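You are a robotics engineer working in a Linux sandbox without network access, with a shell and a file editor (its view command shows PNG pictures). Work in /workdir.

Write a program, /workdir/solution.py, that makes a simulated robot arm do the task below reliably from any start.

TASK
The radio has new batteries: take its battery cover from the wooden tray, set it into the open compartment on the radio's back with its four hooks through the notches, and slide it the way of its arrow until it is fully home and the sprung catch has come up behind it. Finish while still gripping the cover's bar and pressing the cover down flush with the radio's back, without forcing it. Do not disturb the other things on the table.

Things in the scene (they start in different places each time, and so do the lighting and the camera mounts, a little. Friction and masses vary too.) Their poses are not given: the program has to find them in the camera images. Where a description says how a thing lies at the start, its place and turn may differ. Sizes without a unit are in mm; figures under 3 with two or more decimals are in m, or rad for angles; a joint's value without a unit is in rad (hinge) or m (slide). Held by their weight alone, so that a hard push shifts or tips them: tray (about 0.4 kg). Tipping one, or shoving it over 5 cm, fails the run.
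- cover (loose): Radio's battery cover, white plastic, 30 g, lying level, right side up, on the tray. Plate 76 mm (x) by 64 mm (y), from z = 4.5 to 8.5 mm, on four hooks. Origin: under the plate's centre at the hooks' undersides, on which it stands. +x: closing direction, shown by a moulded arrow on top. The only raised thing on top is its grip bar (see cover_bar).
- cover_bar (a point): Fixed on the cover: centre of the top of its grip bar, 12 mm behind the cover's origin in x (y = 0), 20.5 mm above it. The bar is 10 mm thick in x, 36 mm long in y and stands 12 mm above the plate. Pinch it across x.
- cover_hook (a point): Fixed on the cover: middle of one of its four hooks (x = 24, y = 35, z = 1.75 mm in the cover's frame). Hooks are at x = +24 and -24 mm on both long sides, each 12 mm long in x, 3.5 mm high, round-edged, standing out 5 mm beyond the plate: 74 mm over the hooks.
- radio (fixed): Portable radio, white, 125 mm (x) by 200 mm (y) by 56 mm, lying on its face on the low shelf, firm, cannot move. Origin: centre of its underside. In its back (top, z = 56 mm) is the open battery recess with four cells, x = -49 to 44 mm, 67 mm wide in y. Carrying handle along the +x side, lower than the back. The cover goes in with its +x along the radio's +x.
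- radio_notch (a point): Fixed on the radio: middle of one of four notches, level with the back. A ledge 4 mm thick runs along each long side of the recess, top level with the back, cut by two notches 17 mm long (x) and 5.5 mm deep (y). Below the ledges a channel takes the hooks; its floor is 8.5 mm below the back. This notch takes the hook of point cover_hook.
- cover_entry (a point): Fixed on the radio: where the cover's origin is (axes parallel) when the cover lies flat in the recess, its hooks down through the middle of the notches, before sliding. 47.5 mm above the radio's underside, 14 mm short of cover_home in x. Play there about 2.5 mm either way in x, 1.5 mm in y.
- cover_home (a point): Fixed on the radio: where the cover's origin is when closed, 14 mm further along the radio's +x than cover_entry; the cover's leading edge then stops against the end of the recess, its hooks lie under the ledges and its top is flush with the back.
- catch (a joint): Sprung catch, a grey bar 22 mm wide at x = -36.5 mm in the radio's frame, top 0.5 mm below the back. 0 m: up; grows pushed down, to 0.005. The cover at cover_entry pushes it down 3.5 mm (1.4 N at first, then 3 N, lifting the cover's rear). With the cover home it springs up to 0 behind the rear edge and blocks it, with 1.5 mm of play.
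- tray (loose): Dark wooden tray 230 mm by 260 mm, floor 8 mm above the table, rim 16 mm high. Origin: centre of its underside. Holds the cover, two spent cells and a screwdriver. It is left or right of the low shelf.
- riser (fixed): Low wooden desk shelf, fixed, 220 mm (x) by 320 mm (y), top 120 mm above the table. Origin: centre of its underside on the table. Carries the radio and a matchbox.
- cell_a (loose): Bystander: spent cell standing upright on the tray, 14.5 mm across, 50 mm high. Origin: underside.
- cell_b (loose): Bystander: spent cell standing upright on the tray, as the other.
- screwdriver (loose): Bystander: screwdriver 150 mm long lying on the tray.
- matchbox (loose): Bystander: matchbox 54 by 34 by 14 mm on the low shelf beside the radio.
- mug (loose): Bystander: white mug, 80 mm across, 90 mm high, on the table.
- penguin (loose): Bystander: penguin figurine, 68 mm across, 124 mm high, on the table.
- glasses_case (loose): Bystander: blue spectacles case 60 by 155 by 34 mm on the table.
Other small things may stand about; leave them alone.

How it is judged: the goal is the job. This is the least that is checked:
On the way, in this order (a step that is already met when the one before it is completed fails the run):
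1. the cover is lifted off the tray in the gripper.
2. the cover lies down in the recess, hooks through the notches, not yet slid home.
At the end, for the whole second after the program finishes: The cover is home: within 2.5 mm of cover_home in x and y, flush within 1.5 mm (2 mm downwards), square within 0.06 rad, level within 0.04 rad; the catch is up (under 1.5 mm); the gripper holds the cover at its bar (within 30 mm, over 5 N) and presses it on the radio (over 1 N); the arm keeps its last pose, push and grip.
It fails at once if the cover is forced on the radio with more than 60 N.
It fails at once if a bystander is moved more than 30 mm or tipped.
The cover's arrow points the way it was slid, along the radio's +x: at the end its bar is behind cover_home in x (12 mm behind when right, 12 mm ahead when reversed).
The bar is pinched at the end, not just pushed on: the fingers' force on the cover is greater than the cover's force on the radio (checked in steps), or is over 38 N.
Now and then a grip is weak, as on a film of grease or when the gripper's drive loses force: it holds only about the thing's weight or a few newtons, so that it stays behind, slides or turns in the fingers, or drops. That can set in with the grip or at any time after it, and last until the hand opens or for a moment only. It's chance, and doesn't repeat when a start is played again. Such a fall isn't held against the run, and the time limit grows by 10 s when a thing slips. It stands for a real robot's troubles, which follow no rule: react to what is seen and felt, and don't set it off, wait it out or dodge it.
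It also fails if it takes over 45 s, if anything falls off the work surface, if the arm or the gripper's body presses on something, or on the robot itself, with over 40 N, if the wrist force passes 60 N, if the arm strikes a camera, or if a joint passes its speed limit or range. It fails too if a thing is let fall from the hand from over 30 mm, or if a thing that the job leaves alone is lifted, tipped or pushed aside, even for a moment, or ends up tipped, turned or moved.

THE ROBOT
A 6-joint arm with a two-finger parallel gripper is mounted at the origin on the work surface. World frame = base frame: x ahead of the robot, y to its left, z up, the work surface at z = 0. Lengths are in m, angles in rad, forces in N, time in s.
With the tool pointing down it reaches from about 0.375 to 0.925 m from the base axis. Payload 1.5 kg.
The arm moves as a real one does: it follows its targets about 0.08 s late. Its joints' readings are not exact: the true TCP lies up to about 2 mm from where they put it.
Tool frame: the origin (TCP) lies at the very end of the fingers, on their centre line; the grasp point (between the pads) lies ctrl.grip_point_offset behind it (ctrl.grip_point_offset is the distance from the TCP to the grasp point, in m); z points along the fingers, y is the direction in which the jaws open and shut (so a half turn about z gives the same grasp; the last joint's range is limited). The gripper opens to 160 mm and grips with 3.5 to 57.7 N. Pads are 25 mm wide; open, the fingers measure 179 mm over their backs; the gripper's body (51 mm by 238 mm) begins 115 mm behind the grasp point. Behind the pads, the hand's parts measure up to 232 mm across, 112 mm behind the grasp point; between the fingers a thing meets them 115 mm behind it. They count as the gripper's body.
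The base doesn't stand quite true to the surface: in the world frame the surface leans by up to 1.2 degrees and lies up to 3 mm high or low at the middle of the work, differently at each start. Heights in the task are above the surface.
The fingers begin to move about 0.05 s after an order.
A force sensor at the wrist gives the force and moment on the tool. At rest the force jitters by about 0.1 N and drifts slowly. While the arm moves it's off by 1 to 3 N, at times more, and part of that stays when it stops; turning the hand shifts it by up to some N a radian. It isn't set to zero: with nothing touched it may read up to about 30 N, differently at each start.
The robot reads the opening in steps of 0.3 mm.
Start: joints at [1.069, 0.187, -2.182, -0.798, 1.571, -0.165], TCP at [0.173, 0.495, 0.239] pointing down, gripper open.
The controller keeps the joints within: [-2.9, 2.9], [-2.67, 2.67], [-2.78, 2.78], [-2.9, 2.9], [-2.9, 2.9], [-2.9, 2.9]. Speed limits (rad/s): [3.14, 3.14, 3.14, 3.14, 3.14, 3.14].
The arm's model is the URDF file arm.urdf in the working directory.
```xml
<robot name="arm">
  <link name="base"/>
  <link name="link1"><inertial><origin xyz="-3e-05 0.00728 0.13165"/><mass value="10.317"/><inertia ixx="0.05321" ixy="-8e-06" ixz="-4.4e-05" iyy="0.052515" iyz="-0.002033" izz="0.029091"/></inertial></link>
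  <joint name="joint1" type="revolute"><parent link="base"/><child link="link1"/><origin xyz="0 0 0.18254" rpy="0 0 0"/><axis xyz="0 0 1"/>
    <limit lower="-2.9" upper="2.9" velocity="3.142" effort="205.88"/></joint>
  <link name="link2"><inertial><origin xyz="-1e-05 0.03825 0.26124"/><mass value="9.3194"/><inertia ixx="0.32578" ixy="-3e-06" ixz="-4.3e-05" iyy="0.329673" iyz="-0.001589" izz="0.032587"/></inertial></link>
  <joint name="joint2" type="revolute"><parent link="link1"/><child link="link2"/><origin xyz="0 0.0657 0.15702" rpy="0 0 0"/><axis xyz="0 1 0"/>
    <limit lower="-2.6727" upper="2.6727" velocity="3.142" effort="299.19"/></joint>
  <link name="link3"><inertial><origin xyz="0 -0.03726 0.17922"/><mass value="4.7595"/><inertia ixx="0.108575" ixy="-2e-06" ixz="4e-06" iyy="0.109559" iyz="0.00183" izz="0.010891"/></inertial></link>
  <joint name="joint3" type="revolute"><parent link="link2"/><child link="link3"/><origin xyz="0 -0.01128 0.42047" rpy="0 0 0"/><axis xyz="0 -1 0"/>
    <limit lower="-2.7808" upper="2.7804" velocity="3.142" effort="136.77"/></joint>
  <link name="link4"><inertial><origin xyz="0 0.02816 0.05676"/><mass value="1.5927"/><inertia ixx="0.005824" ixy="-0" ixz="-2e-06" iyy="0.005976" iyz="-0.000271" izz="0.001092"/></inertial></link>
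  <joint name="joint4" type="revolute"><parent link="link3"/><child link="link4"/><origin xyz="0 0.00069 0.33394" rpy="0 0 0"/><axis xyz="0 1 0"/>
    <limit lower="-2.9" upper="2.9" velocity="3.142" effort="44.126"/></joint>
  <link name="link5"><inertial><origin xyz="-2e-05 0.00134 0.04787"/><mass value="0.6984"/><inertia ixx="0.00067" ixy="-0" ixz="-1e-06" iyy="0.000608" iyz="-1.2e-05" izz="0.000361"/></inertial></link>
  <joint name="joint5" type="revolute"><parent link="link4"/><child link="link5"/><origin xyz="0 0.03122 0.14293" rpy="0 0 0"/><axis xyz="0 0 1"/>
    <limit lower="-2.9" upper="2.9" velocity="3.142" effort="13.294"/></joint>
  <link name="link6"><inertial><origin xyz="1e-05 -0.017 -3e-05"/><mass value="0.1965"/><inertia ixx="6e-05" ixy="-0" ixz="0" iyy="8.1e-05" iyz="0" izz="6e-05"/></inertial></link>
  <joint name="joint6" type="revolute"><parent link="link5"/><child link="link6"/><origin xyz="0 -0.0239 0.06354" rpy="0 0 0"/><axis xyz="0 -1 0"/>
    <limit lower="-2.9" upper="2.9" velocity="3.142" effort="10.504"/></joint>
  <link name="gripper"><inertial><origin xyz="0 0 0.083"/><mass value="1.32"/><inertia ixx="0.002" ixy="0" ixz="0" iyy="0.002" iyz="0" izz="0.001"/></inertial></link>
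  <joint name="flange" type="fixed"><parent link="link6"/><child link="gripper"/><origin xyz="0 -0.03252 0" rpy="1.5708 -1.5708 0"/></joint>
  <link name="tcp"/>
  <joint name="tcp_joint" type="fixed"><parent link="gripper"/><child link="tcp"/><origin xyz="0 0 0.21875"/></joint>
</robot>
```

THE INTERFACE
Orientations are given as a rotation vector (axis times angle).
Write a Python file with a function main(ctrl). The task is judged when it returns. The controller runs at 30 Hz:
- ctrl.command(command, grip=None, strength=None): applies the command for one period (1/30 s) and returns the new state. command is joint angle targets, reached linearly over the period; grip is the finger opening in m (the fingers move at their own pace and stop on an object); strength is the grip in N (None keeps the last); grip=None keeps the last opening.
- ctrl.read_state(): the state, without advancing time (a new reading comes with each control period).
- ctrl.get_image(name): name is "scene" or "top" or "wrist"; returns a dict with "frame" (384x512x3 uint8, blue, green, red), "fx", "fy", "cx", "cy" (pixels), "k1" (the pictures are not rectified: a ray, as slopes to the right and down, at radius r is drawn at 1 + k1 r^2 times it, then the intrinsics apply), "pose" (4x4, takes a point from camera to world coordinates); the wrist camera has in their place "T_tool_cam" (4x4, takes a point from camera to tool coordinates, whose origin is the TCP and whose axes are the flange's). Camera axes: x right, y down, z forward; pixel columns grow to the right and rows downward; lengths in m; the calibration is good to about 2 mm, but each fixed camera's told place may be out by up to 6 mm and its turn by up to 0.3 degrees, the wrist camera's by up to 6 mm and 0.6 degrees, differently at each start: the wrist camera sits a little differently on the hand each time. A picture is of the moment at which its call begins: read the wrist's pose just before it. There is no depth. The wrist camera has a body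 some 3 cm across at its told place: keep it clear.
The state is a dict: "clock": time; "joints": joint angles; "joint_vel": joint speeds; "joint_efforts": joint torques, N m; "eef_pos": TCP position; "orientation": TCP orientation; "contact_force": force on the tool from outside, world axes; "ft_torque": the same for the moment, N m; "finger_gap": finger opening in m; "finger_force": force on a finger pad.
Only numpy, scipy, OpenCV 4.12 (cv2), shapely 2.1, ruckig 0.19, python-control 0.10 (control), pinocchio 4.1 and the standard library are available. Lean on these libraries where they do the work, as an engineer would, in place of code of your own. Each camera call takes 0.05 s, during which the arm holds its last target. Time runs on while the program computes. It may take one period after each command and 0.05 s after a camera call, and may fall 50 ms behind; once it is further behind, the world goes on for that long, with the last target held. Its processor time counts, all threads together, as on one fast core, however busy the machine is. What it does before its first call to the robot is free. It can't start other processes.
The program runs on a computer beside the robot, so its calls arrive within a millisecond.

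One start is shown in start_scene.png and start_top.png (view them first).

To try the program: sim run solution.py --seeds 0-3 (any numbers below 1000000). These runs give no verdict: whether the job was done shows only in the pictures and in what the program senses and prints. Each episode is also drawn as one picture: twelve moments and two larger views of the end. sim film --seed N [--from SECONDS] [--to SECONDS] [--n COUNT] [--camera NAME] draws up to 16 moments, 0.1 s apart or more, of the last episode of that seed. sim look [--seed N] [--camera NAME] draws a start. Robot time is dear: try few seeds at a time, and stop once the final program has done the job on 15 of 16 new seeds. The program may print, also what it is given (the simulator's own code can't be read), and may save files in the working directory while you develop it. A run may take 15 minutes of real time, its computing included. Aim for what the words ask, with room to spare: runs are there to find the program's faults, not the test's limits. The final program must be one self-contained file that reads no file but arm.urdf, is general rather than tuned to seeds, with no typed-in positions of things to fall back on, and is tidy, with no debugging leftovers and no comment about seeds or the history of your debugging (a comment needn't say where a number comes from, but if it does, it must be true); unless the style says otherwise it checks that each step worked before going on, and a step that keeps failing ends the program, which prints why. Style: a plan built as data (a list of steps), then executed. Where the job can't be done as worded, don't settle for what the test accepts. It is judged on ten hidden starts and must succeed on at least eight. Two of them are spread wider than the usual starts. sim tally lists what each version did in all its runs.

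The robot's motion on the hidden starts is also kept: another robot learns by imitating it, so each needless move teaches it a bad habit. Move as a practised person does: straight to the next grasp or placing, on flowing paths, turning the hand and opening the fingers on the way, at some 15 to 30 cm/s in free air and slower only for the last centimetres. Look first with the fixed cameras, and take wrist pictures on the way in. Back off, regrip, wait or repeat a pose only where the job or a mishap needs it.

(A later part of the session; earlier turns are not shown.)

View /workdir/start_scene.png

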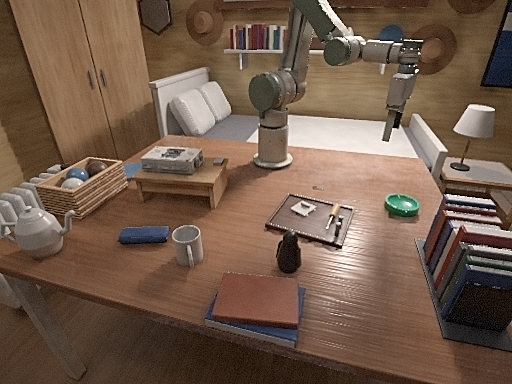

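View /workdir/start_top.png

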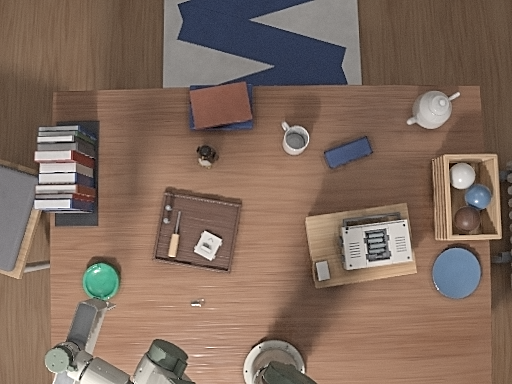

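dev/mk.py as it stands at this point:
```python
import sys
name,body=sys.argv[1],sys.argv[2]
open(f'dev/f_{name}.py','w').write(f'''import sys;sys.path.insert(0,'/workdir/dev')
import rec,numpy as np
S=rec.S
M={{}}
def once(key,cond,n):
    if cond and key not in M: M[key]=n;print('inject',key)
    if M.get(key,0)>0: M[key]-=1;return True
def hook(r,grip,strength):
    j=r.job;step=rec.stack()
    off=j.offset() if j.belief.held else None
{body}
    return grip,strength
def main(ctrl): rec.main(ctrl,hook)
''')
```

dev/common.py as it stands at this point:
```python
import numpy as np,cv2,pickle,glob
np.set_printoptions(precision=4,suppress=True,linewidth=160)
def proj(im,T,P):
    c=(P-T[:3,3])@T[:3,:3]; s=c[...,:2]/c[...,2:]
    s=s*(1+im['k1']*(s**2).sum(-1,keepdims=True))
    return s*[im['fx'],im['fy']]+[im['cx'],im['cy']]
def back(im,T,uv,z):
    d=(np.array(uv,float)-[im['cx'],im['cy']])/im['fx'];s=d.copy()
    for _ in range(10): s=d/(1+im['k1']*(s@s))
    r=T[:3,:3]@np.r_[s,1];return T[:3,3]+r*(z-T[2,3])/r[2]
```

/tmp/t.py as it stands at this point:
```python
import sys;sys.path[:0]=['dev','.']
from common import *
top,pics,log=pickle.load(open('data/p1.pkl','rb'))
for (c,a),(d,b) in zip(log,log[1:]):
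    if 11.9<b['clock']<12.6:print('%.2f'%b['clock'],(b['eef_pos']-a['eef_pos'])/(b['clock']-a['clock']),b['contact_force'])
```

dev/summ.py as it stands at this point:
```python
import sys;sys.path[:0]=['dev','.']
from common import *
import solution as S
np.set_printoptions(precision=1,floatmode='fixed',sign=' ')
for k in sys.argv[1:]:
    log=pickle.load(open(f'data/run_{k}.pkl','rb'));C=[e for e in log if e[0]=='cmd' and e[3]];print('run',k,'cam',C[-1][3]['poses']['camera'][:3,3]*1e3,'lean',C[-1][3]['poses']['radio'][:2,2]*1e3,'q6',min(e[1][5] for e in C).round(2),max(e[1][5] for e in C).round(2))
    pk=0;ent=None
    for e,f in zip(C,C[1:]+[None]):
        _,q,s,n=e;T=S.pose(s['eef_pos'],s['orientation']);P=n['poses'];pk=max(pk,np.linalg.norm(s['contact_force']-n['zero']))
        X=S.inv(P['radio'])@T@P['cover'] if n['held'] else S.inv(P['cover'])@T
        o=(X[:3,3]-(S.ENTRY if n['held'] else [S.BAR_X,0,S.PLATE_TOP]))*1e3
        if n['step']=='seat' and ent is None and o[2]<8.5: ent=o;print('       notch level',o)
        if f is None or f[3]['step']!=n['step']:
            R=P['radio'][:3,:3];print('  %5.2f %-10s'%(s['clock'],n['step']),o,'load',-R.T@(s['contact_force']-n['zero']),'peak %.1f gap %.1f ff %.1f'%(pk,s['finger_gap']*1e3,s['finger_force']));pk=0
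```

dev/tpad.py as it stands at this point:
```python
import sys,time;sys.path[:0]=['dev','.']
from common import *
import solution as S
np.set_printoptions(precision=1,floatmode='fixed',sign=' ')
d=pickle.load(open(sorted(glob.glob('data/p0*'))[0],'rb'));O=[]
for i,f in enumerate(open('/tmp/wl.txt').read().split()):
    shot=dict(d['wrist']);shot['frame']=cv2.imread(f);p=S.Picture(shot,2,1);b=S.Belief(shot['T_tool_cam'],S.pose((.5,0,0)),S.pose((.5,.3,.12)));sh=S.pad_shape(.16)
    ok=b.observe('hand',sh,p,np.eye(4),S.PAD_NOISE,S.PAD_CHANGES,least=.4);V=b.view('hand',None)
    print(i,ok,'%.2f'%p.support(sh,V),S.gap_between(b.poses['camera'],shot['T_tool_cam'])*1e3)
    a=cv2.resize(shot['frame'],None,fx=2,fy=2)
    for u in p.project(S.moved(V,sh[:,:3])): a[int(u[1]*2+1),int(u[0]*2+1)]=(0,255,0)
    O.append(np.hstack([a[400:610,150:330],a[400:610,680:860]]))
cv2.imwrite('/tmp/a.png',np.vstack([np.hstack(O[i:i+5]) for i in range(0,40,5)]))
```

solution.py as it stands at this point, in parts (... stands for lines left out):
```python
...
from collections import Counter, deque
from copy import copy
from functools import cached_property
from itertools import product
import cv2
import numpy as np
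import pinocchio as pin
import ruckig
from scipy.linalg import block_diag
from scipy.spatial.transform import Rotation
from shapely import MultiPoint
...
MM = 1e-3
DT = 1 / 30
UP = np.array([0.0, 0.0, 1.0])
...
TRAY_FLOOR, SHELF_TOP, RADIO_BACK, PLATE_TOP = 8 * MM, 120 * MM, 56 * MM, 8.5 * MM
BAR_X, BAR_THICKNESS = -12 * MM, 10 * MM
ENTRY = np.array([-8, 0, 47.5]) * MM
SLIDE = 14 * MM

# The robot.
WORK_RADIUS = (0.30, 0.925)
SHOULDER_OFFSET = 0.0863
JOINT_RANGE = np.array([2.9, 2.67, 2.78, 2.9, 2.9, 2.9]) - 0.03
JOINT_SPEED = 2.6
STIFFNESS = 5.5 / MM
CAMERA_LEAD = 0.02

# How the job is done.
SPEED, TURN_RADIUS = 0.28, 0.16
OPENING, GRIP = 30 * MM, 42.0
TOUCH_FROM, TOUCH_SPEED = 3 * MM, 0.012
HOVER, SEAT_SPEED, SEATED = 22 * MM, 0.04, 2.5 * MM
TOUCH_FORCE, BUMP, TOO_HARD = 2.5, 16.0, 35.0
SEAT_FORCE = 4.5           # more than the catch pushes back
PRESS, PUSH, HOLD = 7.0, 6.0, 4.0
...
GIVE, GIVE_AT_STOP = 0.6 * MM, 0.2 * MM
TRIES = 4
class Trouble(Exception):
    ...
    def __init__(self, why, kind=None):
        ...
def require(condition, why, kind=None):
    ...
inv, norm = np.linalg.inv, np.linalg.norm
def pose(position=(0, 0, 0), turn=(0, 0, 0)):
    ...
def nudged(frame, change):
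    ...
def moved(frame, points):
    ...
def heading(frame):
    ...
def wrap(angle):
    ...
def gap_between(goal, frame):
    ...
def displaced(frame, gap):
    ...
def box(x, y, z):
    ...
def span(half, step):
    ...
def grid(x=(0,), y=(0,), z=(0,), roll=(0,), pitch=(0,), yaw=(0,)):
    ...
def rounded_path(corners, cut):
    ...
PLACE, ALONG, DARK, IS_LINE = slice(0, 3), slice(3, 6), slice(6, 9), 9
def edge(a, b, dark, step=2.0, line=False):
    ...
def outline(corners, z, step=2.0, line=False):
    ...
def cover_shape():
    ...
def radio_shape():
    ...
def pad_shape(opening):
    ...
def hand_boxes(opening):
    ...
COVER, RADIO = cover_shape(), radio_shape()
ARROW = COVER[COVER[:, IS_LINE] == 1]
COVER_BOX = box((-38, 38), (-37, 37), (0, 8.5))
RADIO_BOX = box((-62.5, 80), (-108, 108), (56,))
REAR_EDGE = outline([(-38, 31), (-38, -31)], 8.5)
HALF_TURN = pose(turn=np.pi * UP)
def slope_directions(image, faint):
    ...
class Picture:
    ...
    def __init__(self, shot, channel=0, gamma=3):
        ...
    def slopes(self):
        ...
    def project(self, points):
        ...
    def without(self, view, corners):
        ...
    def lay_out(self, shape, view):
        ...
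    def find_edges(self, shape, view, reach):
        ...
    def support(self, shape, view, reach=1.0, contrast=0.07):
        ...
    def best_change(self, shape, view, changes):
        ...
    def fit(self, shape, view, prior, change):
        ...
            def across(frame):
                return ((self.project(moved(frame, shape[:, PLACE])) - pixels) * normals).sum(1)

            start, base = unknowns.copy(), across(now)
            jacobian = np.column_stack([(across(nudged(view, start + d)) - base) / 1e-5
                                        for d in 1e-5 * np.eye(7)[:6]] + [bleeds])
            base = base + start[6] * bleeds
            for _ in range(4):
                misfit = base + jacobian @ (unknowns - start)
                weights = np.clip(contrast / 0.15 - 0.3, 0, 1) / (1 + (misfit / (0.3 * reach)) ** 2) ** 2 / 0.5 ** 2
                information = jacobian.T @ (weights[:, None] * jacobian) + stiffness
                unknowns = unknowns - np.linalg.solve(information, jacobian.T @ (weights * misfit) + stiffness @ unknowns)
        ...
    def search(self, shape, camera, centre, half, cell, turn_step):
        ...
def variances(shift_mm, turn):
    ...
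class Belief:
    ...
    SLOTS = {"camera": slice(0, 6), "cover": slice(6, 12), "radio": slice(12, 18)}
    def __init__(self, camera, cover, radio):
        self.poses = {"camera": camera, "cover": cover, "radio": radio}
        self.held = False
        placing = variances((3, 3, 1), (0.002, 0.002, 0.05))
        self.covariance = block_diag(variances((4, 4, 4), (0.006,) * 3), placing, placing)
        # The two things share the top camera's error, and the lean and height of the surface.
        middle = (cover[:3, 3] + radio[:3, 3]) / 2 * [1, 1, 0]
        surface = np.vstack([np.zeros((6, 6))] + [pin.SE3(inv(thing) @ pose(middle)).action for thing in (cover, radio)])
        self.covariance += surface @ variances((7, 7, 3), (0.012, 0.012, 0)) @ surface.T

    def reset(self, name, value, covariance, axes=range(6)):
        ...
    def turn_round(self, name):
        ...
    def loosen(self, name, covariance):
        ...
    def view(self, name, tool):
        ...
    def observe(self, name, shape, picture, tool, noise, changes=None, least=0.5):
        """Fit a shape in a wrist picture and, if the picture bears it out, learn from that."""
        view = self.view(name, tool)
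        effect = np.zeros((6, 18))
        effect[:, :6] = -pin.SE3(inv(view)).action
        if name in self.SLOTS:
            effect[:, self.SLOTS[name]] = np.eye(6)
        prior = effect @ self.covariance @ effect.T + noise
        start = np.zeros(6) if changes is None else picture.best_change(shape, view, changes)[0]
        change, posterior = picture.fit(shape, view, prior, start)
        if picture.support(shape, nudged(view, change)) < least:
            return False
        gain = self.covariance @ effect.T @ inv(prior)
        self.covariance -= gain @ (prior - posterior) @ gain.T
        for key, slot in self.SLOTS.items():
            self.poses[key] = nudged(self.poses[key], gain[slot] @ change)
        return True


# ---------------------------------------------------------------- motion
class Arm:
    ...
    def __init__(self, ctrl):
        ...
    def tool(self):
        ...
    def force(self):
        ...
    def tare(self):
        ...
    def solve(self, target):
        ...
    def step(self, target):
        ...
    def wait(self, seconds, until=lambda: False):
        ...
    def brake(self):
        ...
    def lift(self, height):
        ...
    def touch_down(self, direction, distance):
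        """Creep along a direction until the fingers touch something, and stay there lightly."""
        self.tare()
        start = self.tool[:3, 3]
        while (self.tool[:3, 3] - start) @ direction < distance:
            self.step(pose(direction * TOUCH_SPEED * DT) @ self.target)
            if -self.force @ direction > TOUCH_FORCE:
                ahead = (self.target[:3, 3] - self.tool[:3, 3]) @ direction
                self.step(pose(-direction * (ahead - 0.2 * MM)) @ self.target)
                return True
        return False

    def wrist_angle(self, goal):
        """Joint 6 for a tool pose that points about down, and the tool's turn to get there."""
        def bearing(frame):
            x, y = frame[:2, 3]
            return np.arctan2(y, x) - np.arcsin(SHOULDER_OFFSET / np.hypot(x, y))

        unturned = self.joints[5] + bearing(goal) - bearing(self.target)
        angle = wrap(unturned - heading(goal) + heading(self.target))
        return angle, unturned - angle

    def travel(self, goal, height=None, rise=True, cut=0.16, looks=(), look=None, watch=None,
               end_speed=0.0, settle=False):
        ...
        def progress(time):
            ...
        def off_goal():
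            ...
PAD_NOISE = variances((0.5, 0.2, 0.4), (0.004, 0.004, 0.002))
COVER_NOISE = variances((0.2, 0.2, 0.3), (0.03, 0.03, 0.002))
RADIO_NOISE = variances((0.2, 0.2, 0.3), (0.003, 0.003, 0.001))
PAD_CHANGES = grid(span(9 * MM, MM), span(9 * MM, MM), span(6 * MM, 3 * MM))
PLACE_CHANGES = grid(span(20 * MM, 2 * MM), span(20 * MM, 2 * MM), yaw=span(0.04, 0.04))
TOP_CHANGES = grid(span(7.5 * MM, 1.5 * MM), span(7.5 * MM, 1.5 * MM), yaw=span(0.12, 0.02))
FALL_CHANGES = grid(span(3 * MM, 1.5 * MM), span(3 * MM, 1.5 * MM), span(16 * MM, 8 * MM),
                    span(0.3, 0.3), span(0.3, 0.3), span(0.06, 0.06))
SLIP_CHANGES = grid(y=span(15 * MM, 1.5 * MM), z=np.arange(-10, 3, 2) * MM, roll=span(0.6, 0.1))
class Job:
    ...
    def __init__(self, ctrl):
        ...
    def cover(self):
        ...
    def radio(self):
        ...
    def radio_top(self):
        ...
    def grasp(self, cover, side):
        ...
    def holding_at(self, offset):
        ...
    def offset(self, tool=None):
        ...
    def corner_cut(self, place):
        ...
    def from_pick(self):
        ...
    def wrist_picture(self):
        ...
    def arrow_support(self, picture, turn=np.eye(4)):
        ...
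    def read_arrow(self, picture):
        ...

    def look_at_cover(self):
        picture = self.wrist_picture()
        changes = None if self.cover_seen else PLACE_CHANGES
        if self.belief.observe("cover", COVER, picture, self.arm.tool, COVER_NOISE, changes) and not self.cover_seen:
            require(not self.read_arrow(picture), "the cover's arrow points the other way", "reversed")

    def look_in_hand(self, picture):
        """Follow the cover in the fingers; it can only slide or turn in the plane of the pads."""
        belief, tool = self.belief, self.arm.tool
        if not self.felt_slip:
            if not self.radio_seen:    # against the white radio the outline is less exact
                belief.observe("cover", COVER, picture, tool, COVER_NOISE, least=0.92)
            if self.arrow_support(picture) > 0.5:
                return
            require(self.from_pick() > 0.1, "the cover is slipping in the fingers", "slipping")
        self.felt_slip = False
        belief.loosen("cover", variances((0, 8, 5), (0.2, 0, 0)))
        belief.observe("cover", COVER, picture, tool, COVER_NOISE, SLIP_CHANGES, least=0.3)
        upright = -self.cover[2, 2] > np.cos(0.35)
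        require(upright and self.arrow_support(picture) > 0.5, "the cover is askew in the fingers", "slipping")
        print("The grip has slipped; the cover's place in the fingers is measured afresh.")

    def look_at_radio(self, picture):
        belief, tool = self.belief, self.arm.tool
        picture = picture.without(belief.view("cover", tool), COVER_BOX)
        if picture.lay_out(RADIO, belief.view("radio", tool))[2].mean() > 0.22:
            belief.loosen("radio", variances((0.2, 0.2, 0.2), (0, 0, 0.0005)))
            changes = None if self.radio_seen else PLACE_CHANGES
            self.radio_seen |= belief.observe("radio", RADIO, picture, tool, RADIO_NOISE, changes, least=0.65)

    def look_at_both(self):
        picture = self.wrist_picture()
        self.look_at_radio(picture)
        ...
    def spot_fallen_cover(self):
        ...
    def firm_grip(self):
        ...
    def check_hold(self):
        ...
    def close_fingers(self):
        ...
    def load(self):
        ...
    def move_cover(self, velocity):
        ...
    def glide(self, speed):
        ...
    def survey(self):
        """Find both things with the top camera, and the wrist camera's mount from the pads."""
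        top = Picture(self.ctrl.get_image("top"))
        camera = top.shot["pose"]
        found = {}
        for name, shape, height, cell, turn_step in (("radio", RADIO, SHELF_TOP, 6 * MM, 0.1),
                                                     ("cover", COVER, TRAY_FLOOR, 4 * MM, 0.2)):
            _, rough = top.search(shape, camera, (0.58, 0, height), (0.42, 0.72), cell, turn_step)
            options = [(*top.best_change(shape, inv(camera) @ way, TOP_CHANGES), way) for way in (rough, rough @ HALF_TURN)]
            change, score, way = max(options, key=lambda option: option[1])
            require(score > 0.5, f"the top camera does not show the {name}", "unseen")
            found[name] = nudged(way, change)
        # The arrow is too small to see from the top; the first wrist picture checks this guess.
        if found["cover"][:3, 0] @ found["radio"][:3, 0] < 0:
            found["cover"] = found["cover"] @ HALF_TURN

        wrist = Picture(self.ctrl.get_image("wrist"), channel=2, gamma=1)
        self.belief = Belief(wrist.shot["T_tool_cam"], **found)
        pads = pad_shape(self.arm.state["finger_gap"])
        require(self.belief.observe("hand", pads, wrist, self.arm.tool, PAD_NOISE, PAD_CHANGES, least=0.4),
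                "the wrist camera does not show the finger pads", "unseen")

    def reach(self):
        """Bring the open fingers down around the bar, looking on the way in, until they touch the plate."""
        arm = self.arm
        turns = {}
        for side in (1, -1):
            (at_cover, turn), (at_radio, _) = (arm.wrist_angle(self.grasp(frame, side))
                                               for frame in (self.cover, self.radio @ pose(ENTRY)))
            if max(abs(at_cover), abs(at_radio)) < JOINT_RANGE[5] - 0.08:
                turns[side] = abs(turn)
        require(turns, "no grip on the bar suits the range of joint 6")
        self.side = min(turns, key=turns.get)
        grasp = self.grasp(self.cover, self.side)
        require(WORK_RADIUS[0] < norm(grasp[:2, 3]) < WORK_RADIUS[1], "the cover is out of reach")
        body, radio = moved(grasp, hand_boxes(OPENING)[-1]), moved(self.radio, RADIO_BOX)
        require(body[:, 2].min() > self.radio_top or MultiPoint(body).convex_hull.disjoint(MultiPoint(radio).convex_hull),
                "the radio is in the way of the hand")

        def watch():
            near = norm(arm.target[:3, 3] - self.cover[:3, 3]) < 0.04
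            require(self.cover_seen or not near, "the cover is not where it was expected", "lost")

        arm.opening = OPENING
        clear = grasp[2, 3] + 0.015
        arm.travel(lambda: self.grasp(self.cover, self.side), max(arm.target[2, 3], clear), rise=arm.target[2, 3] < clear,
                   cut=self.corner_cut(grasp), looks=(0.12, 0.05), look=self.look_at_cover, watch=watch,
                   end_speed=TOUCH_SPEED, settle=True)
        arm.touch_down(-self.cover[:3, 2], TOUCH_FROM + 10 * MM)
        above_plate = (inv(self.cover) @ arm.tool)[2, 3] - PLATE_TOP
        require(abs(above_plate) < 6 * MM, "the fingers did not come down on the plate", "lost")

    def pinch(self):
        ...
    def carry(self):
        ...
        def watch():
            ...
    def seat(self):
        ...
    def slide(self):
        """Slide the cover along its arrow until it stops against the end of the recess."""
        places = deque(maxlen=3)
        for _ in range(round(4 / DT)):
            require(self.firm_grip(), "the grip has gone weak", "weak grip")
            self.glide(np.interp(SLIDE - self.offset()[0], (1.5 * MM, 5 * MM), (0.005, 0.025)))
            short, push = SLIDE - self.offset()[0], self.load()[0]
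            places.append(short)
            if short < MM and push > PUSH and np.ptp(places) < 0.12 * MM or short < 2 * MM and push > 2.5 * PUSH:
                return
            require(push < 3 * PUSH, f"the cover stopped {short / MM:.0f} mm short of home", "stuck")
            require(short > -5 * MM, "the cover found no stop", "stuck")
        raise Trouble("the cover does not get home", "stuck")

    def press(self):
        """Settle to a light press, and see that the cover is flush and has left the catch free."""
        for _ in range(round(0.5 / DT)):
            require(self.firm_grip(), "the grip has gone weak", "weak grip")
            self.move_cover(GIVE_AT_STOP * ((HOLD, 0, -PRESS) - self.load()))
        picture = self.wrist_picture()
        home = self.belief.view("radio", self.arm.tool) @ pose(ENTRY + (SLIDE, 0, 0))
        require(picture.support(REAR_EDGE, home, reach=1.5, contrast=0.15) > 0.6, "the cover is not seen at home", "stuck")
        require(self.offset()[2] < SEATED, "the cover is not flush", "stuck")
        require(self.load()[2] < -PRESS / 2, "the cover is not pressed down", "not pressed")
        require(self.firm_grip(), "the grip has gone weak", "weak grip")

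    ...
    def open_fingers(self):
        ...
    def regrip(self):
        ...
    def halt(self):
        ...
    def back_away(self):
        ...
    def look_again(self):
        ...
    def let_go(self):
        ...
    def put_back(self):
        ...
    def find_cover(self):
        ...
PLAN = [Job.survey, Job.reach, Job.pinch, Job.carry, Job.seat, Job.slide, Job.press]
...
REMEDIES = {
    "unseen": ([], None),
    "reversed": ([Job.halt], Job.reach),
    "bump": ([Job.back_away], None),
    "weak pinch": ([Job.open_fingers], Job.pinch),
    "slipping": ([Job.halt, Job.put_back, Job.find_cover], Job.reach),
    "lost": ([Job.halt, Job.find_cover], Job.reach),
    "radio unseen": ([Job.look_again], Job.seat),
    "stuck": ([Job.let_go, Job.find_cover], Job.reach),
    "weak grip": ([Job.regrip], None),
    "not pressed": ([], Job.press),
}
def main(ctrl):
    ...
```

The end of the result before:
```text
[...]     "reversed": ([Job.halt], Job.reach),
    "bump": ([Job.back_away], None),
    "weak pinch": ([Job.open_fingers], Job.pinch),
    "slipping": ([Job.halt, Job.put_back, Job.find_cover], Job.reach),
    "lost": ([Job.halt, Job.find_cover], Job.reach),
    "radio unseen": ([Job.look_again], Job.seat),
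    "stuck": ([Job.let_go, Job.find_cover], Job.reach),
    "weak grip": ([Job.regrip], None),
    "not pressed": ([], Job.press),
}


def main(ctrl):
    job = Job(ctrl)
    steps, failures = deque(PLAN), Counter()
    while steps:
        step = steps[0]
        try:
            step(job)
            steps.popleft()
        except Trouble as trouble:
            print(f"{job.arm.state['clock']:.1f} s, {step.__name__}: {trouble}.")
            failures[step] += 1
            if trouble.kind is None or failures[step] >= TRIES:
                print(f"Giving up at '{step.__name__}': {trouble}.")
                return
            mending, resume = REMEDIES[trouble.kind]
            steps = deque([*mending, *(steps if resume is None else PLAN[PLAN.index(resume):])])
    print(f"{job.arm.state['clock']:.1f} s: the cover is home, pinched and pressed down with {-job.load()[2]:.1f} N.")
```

```bash
cd /workdir; python3 - <<'E'
s=open('solution.py').read()
def rep(a,b):
    global s
    assert s.count(a)==1,a
    s=s.replace(a,b)
a,b=s.index("    def look_in_hand("),s.index("    def look_at_radio(")
s=s[:a]+'''    def look_in_hand(self, picture):
        """Follow the cover in the fingers; it can only slide or turn in the plane of the pads."""
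        belief, tool = self.belief, self.arm.tool

        def measure_afresh():
            print("The grip has slipped; measuring the cover's place in the fingers afresh.")
            belief.loosen("cover", variances((0, 8, 5), (0.2, 0, 0)))
            belief.observe("cover", COVER, picture, tool, COVER_NOISE, SLIP_CHANGES, least=0.3)

        if not self.radio_seen:    # against the white radio the outline is less exact
            if self.felt_slip:
                measure_afresh()
            else:
                belief.observe("cover", COVER, picture, tool, COVER_NOISE, least=0.92)
        self.felt_slip = False
        if self.arrow_support(picture) <= 0.5:
            require(self.from_pick() > 0.1, "the cover is slipping in the fingers", "slipping")
            measure_afresh()
        upright = -self.cover[2, 2] > np.cos(0.35)
        require(upright and self.arrow_support(picture) > 0.5, "the cover is askew in the fingers", "slipping")

'''+s[b:]
rep('''                return True
        return False

    def wrist_angle''','''                return

    def wrist_angle''')
rep('''            options = [(*top.best_change(shape, inv(camera) @ way, TOP_CHANGES), way) for way in (rough, rough @ HALF_TURN)]''','''            options = [(*top.best_change(shape, inv(camera) @ way, TOP_CHANGES), way)
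                       for way in (rough, rough @ HALF_TURN)]''')
rep('''        require(body[:, 2].min() > self.radio_top or MultiPoint(body).convex_hull.disjoint(MultiPoint(radio).convex_hull),
                "the radio is in the way of the hand")''','''        apart = MultiPoint(body).convex_hull.disjoint(MultiPoint(radio).convex_hull)
        require(apart or body[:, 2].min() > self.radio_top, "the radio is in the way of the hand")''')
rep('''        clear = grasp[2, 3] + 0.015
        arm.travel(lambda: self.grasp(self.cover, self.side), max(arm.target[2, 3], clear), rise=arm.target[2, 3] < clear,''','''        height, clear = arm.target[2, 3], grasp[2, 3] + 0.015
        arm.travel(lambda: self.grasp(self.cover, self.side), max(height, clear), rise=height < clear,''')
rep('''        require(picture.support(REAR_EDGE, home, reach=1.5, contrast=0.15) > 0.6, "the cover is not seen at home", "stuck")''','''        seen = picture.support(REAR_EDGE, home, reach=1.5, contrast=0.15)
        require(seen > 0.6, "the cover's rear edge is not seen past the catch", "stuck")''')
rep('''                unknowns = unknowns - np.linalg.solve(information, jacobian.T @ (weights * misfit) + stiffness @ unknowns)''','''                gradient = jacobian.T @ (weights * misfit) + stiffness @ unknowns
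                unknowns = unknowns - np.linalg.solve(information, gradient)''')
rep('''        surface = np.vstack([np.zeros((6, 6))] + [pin.SE3(inv(thing) @ pose(middle)).action for thing in (cover, radio)])''','''        surface = np.vstack([np.zeros((6, 6))]
                            + [pin.SE3(inv(thing) @ pose(middle)).action for thing in (cover, radio)])''')
rep('''            if short < MM and push > PUSH and np.ptp(places) < 0.12 * MM or short < 2 * MM and push > 2.5 * PUSH:''','''            stalled = push > PUSH and np.ptp(places) < 0.12 * MM
            if (stalled and short < MM) or (push > 2.5 * PUSH and short < 2 * MM):''')
rep("STIFFNESS = 5.5 / MM\nCAMERA_LEAD = 0.02\n","STIFFNESS = 5.5 / MM       # pressing down, in N/m\nCAMERA_LEAD = 0.02         # path time made up on each side of a picture\n")
rep("SHOULDER_OFFSET = 0.0863\n","SHOULDER_OFFSET = 0.0863   # the arm's plane lies this far beside the base axis\n")
open('solution.py','w').write(s)
E
wc -l solution.py; python3 dev/mk.py g "    if once('blip',step=='carry' and j.from_pick()>.2,5): strength=3.5
    if step=='carry' and np.linalg.norm(off[:2])<.1: M.setdefault('w',1)
    if M.get('w')==1 and grip>.02: M['w']=0
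    if M.get('w')==1: strength=3.5"
sim run dev/f_g.py --seeds 10; python3 dev/summ.py 10
cat > /tmp/t.py <<'E'
import sys;sys.path[:0]=['dev','.']
from common import *
import solution as S
for k in range(1,11):
  log=pickle.load(open(f'data/run_{k}.pkl','rb'))
  for e in log:
    if e[0]=='img' and e[4] and e[4]['step']=='press':
        _,_,s,im,n=e;P=n['poses'];T=S.pose(s['eef_pos'],s['orientation']);C=S.inv(P['camera']);pic=S.Picture(im)
        for b in S.hand_boxes(s['finger_gap']):pic=pic.without(C,b)
        print(k,['%.2f'%pic.support(S.REAR_EDGE,C@S.inv(T)@P['radio']@S.pose(S.ENTRY+(S.SLIDE+d*1e-3,0,0)),1.5,.15) for d in(-1,0,1,1.5,2,3)])
E
python3 /tmp/t.py
```

```text
963 solution.py
seed 10: ran (13.44 s, 0.14 s of it while the program computed)
  peaks (forces smoothed over 0.04 s; joint_speed as a share of its limit): {'wrist_N': 14.98, 'joint_speed': 0.31}
  printed:
    inject blip
    The grip has slipped; measuring the cover's place in the fingers afresh.
    9.1 s, slide: the grip has gone weak.
    11.0 s: the cover is home, pinched and pressed down with 11.0 N.
    data/run_10.pkl
seed 10 drawn, picture: /workdir/pics/film_14_10.png
1 run
run 10 cam [  69.7   11.1 -201.7] lean [ 6.3 -8.3] q6 -2.03 -0.17
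   4.88 reach      [ 0.9 -0.7 -0.2] load [ 1.4 -1.0 -6.8] peak 8.2 gap 30.0 ff 3.0
   5.08 pinch      [ 1.0 -0.4 -0.0] load [-0.6  0.3 -2.3] peak 9.2 gap 9.9 ff 42.2
   8.31 carry      [-1.4 -1.2 22.9] load [ 0.4  1.1  1.0] peak 7.7 gap 9.9 ff 3.7
       notch level [ 0.1 -0.0  7.6]
   9.14 seat       [ 1.2  0.4 -0.7] load [ 1.6  1.2 -7.5] peak 7.8 gap 9.9 ff 6.3
   9.54 regrip     [ 1.5  0.7 -0.6] load [-0.5  0.5 -6.2] peak 11.2 gap 9.9 ff 45.2
  10.54 slide      [14.2  0.6 -0.9] load [  6.4   1.0 -11.7] peak 13.3 gap 9.5 ff 45.1
  11.04 press      [14.2  0.6 -0.9] load [  5.7   0.3 -11.0] peak 14.9 gap 9.5 ff 44.8
  12.09            [14.2  0.6 -0.9] load [  4.8  -0.1 -10.1] peak 11.2 gap 9.5 ff 44.8
1 ['0.58', '1.00', '1.00', '0.88', '0.00', '0.00']
2 ['0.79', '1.00', '1.00', '0.88', '0.00', '0.00']
3 ['0.14', '1.00', '1.00', '1.00', '0.00', '0.00']
4 ['0.42', '1.00', '1.00', '1.00', '0.00', '0.00']
5 ['0.24', '1.00', '1.00', '1.00', '0.00', '0.00']
6 ['1.00', '1.00', '1.00', '0.06', '0.00', '0.00']
7 ['0.74', '1.00', '1.00', '0.88', '0.00', '0.00']
8 ['0.45', '1.00', '1.00', '1.00', '0.00', '0.00']
9 ['0.77', '1.00', '1.00', '0.63', '0.00', '0.00']
10 ['0.16', '1.00', '1.00', '1.00', '0.12', '0.00']
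```

```bash
cd /workdir; sim run solution.py --seeds 100-107
```

```text
seed 100: ran (11.69 s, 0.12 s of it while the program computed)
  peaks (forces smoothed over 0.04 s; joint_speed as a share of its limit): {'wrist_N': 13.67, 'joint_speed': 0.38}
  printed:
    10.3 s: the cover is home, pinched and pressed down with 11.8 N.
seed 101: ran (10.93 s, 0.13 s of it while the program computed)
  peaks (forces smoothed over 0.04 s; joint_speed as a share of its limit): {'wrist_N': 12.29, 'joint_speed': 0.29}
  printed:
    9.6 s: the cover is home, pinched and pressed down with 10.3 N.
seed 102: ran (11.63 s, 0.13 s of it while the program computed)
  peaks (forces smoothed over 0.04 s; joint_speed as a share of its limit): {'wrist_N': 16.2, 'joint_speed': 0.39}
  printed:
    10.3 s: the cover is home, pinched and pressed down with 8.9 N.
seed 103: ran (10.39 s, 0.12 s of it while the program computed)
  peaks (forces smoothed over 0.04 s; joint_speed as a share of its limit): {'wrist_N': 12.69, 'joint_speed': 0.37}
  printed:
    9.0 s: the cover is home, pinched and pressed down with 10.5 N.
seed 104: ran (13.75 s, 0.12 s of it while the program computed)
  peaks (forces smoothed over 0.04 s; joint_speed as a share of its limit): {'wrist_N': 13.97, 'joint_speed': 0.31}
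  printed:
    5.2 s, carry: the grip has gone weak.
    12.4 s: the cover is home, pinched and pressed down with 12.2 N.
seed 105: ran (11.92 s, 0.12 s of it while the program computed)
  peaks (forces smoothed over 0.04 s; joint_speed as a share of its limit): {'wrist_N': 14.52, 'joint_speed': 0.37}
  printed:
    10.6 s: the cover is home, pinched and pressed down with 10.0 N.
seed 106: ran (10.85 s, 0.12 s of it while the program computed)
  peaks (forces smoothed over 0.04 s; joint_speed as a share of its limit): {'wrist_N': 11.96, 'joint_speed': 0.36}
  printed:
    9.5 s: the cover is home, pinched and pressed down with 10.4 N.
seed 107: ran (12.19 s, 0.12 s of it while the program computed)
  peaks (forces smoothed over 0.04 s; joint_speed as a share of its limit): {'wrist_N': 14.54, 'joint_speed': 0.33}
  printed:
    10.8 s: the cover is home, pinched and pressed down with 10.5 N.
seed 100 drawn, picture: /workdir/pics/film_22_100.png
seed 101 drawn, picture: /workdir/pics/film_22_101.png
seed 102 drawn, picture: /workdir/pics/film_22_102.png
seed 103 drawn, picture: /workdir/pics/film_22_103.png
seed 104 drawn, picture: /workdir/pics/film_22_104.png
seed 105 drawn, picture: /workdir/pics/film_22_105.png
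seed 106 drawn, picture: /workdir/pics/film_22_106.png
seed 107 drawn, picture: /workdir/pics/film_22_107.png
8 run
```

```bash
cd /workdir; sim run solution.py --seeds 108-115 | grep -v "printed\|drawn"; python3 -c "
import cv2,numpy as np,glob
I=[cv2.imread(glob.glob(f'pics/film_*_{s}.png')[0])[675:] for s in range(100,116)]
O=[np.hstack([cv2.resize(i[150:370,170:430],None,fx=1.2,fy=1.2),cv2.resize(i[60:,600:],(406,264))]) for i in I]
for s,o in zip(range(100,116),O):cv2.putText(o,str(s),(5,22),0,.8,(0,0,255),2)
O+=[O[0]*0]*2
cv2.imwrite('/tmp/a.png',np.vstack([np.hstack(O[i:i+3]) for i in range(0,18,3)]))"; sim tally solution.py
```

View /tmp/a.png

```text
seed 108: ran (11.43 s, 0.13 s of it while the program computed)
  peaks (forces smoothed over 0.04 s; joint_speed as a share of its limit): {'wrist_N': 13.2, 'joint_speed': 0.26}
    10.1 s: the cover is home, pinched and pressed down with 11.3 N.
seed 109: ran (10.17 s, 0.13 s of it while the program computed)
  peaks (forces smoothed over 0.04 s; joint_speed as a share of its limit): {'wrist_N': 13.75, 'joint_speed': 0.37}
    8.8 s: the cover is home, pinched and pressed down with 12.0 N.
seed 110: ran (10.39 s, 0.12 s of it while the program computed)
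  peaks (forces smoothed over 0.04 s; joint_speed as a share of its limit): {'wrist_N': 15.63, 'joint_speed': 0.4}
    9.0 s: the cover is home, pinched and pressed down with 9.3 N.
seed 111: ran (14.67 s, 0.13 s of it while the program computed)
  peaks (forces smoothed over 0.04 s; joint_speed as a share of its limit): {'wrist_N': 16.81, 'joint_speed': 0.3}
    5.8 s, carry: the grip has gone weak.
    13.3 s: the cover is home, pinched and pressed down with 8.8 N.
seed 112: ran (11.22 s, 0.12 s of it while the program computed)
  peaks (forces smoothed over 0.04 s; joint_speed as a share of its limit): {'wrist_N': 15.39, 'joint_speed': 0.31}
    9.9 s: the cover is home, pinched and pressed down with 10.5 N.
seed 113: ran (12.65 s, 0.12 s of it while the program computed)
  peaks (forces smoothed over 0.04 s; joint_speed as a share of its limit): {'wrist_N': 16.66, 'joint_speed': 0.34}
    11.3 s: the cover is home, pinched and pressed down with 8.7 N.
seed 114: ran (10.53 s, 0.13 s of it while the program computed)
  peaks (forces smoothed over 0.04 s; joint_speed as a share of its limit): {'wrist_N': 12.49, 'joint_speed': 0.42}
    9.2 s: the cover is home, pinched and pressed down with 10.8 N.
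seed 115: ran (13.57 s, 0.13 s of it while the program computed)
  peaks (forces smoothed over 0.04 s; joint_speed as a share of its limit): {'wrist_N': 14.04, 'joint_speed': 0.27}
    4.0 s, carry: the grip has gone weak.
    12.2 s: the cover is home, pinched and pressed down with 11.7 N.
8 run
version 1, dev/probe0.py: 2 runs, on seeds 0-1; peak wrist force 0 N, highest fall 0 mm, largest shift of a thing to be left alone 0 mm
version 2, dev/probe1.py: 1 runs, on seeds 0; peak wrist force 9 N, highest fall 0 mm, largest shift of a thing to be left alone 0 mm
version 3, dev/rec.py: 4 runs, on seeds 1-4; peak wrist force 28 N, highest fall 0 mm, largest shift of a thing to be left alone 0 mm
version 4, dev/f_a.py: 1 runs, on seeds 5; peak wrist force 13 N, highest fall 2 mm, largest shift of a thing to be left alone 0 mm
version 5, dev/f_b.py: 1 runs, on seeds 6; peak wrist force 15 N, highest fall 161 mm, largest shift of a thing to be left alone 0 mm
version 6, dev/f_c.py: 1 runs, on seeds 7; peak wrist force 14 N, highest fall 51 mm, largest shift of a thing to be left alone 0 mm
version 7, dev/f_d.py: 1 runs, on seeds 8; peak wrist force 13 N, highest fall 3 mm, largest shift of a thing to be left alone 0 mm
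version 8, dev/f_e.py: 1 runs, on seeds 9; peak wrist force 17 N, highest fall 1 mm, largest shift of a thing to be left alone 0 mm
version 9, dev/f_f.py: 1 runs, on seeds 25; peak wrist force 15 N, highest fall 47 mm, largest shift of a thing to be left alone 0 mm
version 10, dev/f_g.py: 1 runs, on seeds 10; peak wrist force 15 N, highest fall 0 mm, largest shift of a thing to be left alone 0 mm
version 11, solution.py as it stands: 16 runs, on seeds 100-115; peak wrist force 17 N, highest fall 0 mm, largest shift of a thing to be left alone 0 mm
```

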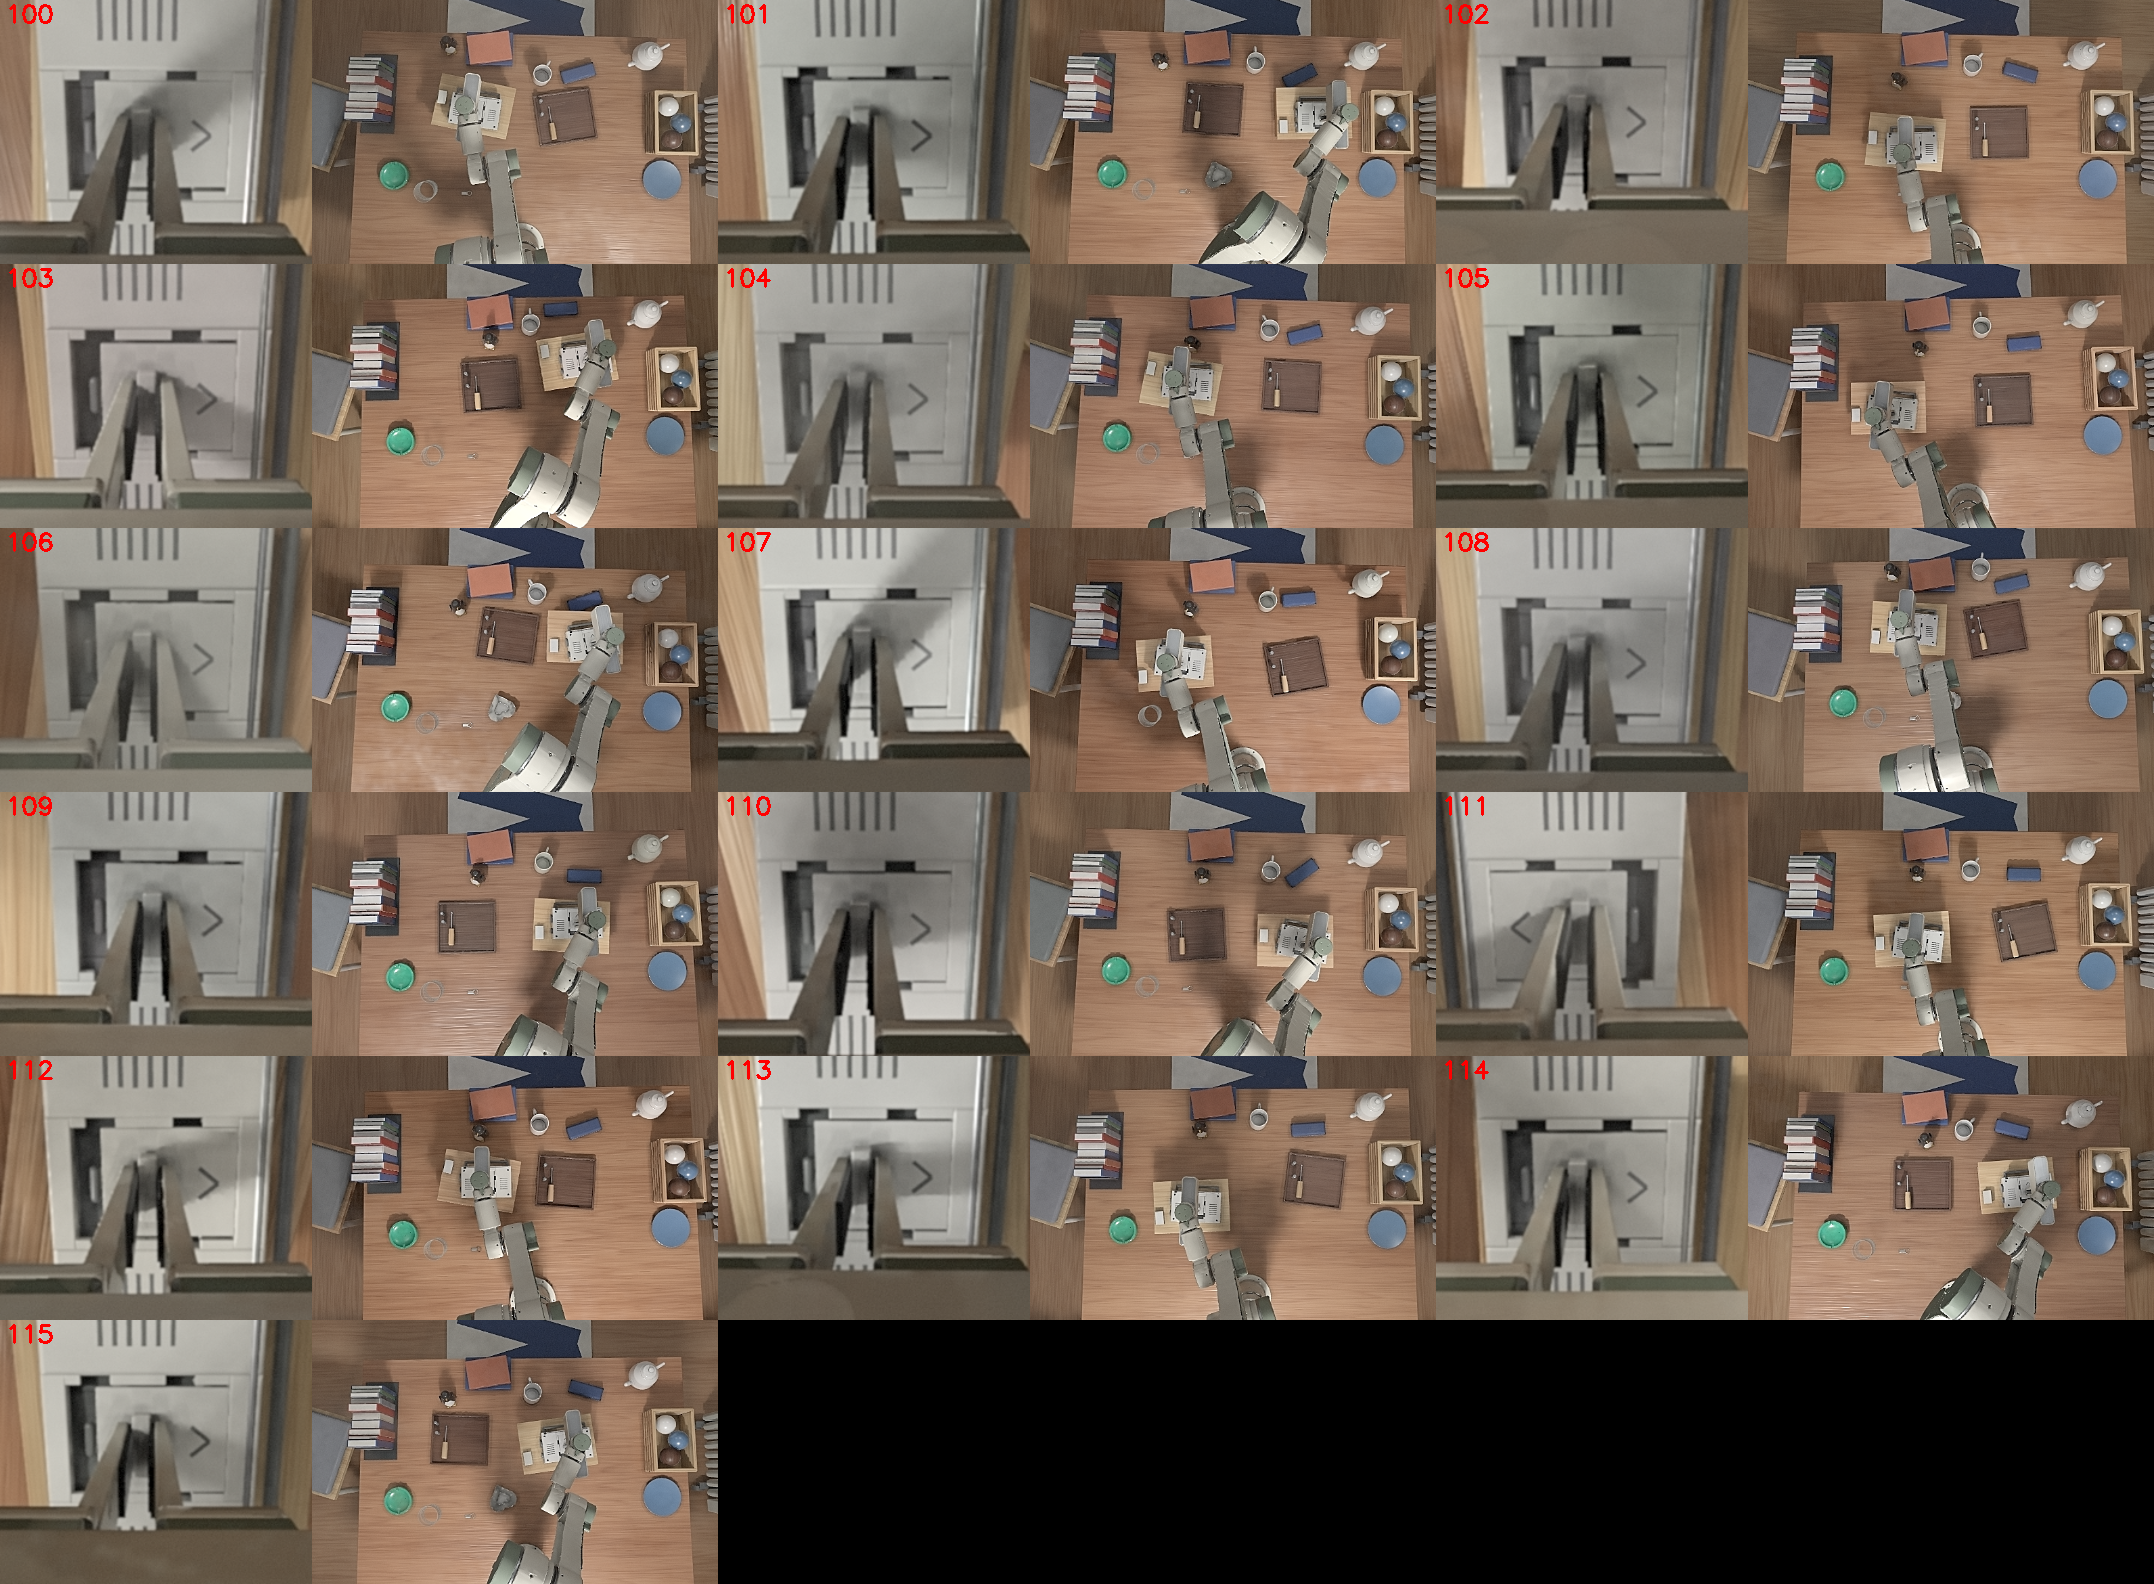

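```bash
cd /workdir; sim film --seed 115 --from 3.5 --to 6.6 --n 12 --camera wrist | tee /tmp/f.txt; cp $(grep -o '/workdir.*png' /tmp/f.txt) /tmp/b.png; python3 - <<'E'
import ast,re
s=open('solution.py').read();t=ast.parse(s)
names={n.name for n in ast.walk(t) if isinstance(n,(ast.FunctionDef,ast.ClassDef))}|{n.id for n in ast.walk(t) if isinstance(n,ast.Name) and isinstance(n.ctx,ast.Store)}|{a.asname or a.name for n in ast.walk(t) if isinstance(n,(ast.Import,ast.ImportFrom)) for a in n.names}
print('used once:',[n for n in names if len(re.findall(r'\b'+n+r'\b',s))<2]);print('max line',max(map(len,s.splitlines())),re.findall(r'(?i)seed|debug|open\(',s))
E
sed -n 1,62p solution.py
```

View /tmp/b.png

```text
picture: /workdir/pics/part_0_115.png
used once: ['main']
max line 120 []
"""Take the radio's battery cover from the tray, set it into the recess and slide it home.

The top camera finds the cover and the radio. Wrist pictures taken on the way refine both
poses, the cover's pose in the fingers and the wrist camera's own mount. Seating and sliding
are done by feel. The job itself is PLAN, near the end; REMEDIES says how mishaps are mended.

Units are m, rad, N and s; shapes are written in mm. Poses are 4x4 matrices.
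"""
from collections import Counter, deque
from copy import copy
from functools import cached_property
from itertools import product

import cv2
import numpy as np
import pinocchio as pin
import ruckig
from scipy.linalg import block_diag
from scipy.spatial.transform import Rotation
from shapely import MultiPoint

cv2.setNumThreads(1)

MM = 1e-3
DT = 1 / 30
UP = np.array([0.0, 0.0, 1.0])

# The things, in their own frames.
TRAY_FLOOR, SHELF_TOP, RADIO_BACK, PLATE_TOP = 8 * MM, 120 * MM, 56 * MM, 8.5 * MM
BAR_X, BAR_THICKNESS = -12 * MM, 10 * MM
ENTRY = np.array([-8, 0, 47.5]) * MM
SLIDE = 14 * MM

# The robot.
WORK_RADIUS = (0.30, 0.925)
SHOULDER_OFFSET = 0.0863   # the arm's plane lies this far beside the base axis
JOINT_RANGE = np.array([2.9, 2.67, 2.78, 2.9, 2.9, 2.9]) - 0.03
JOINT_SPEED = 2.6
STIFFNESS = 5.5 / MM       # pressing down, in N/m
CAMERA_LEAD = 0.02         # path time made up on each side of a picture

# How the job is done.
SPEED, TURN_RADIUS = 0.28, 0.16
OPENING, GRIP = 30 * MM, 42.0
TOUCH_FROM, TOUCH_SPEED = 3 * MM, 0.012
HOVER, SEAT_SPEED, SEATED = 22 * MM, 0.04, 2.5 * MM
TOUCH_FORCE, BUMP, TOO_HARD = 2.5, 16.0, 35.0
SEAT_FORCE = 4.5           # more than the catch pushes back
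PRESS, PUSH, HOLD = 7.0, 6.0, 4.0
# Speed of giving way, per newton. The arm is far stiffer once the cover is against the stop.
GIVE, GIVE_AT_STOP = 0.6 * MM, 0.2 * MM
TRIES = 4


class Trouble(Exception):
    """A step did not work; `kind` names its entry in REMEDIES, if there is one."""

    def __init__(self, why, kind=None):
        super().__init__(why)
        self.kind = kind
```

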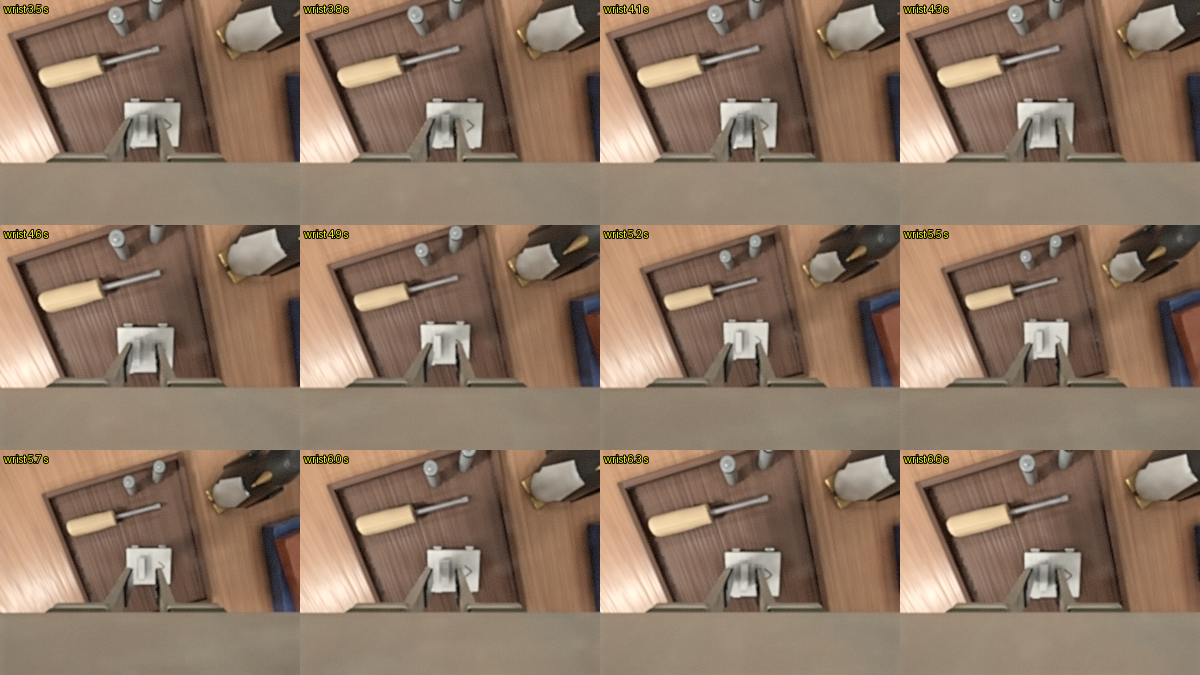

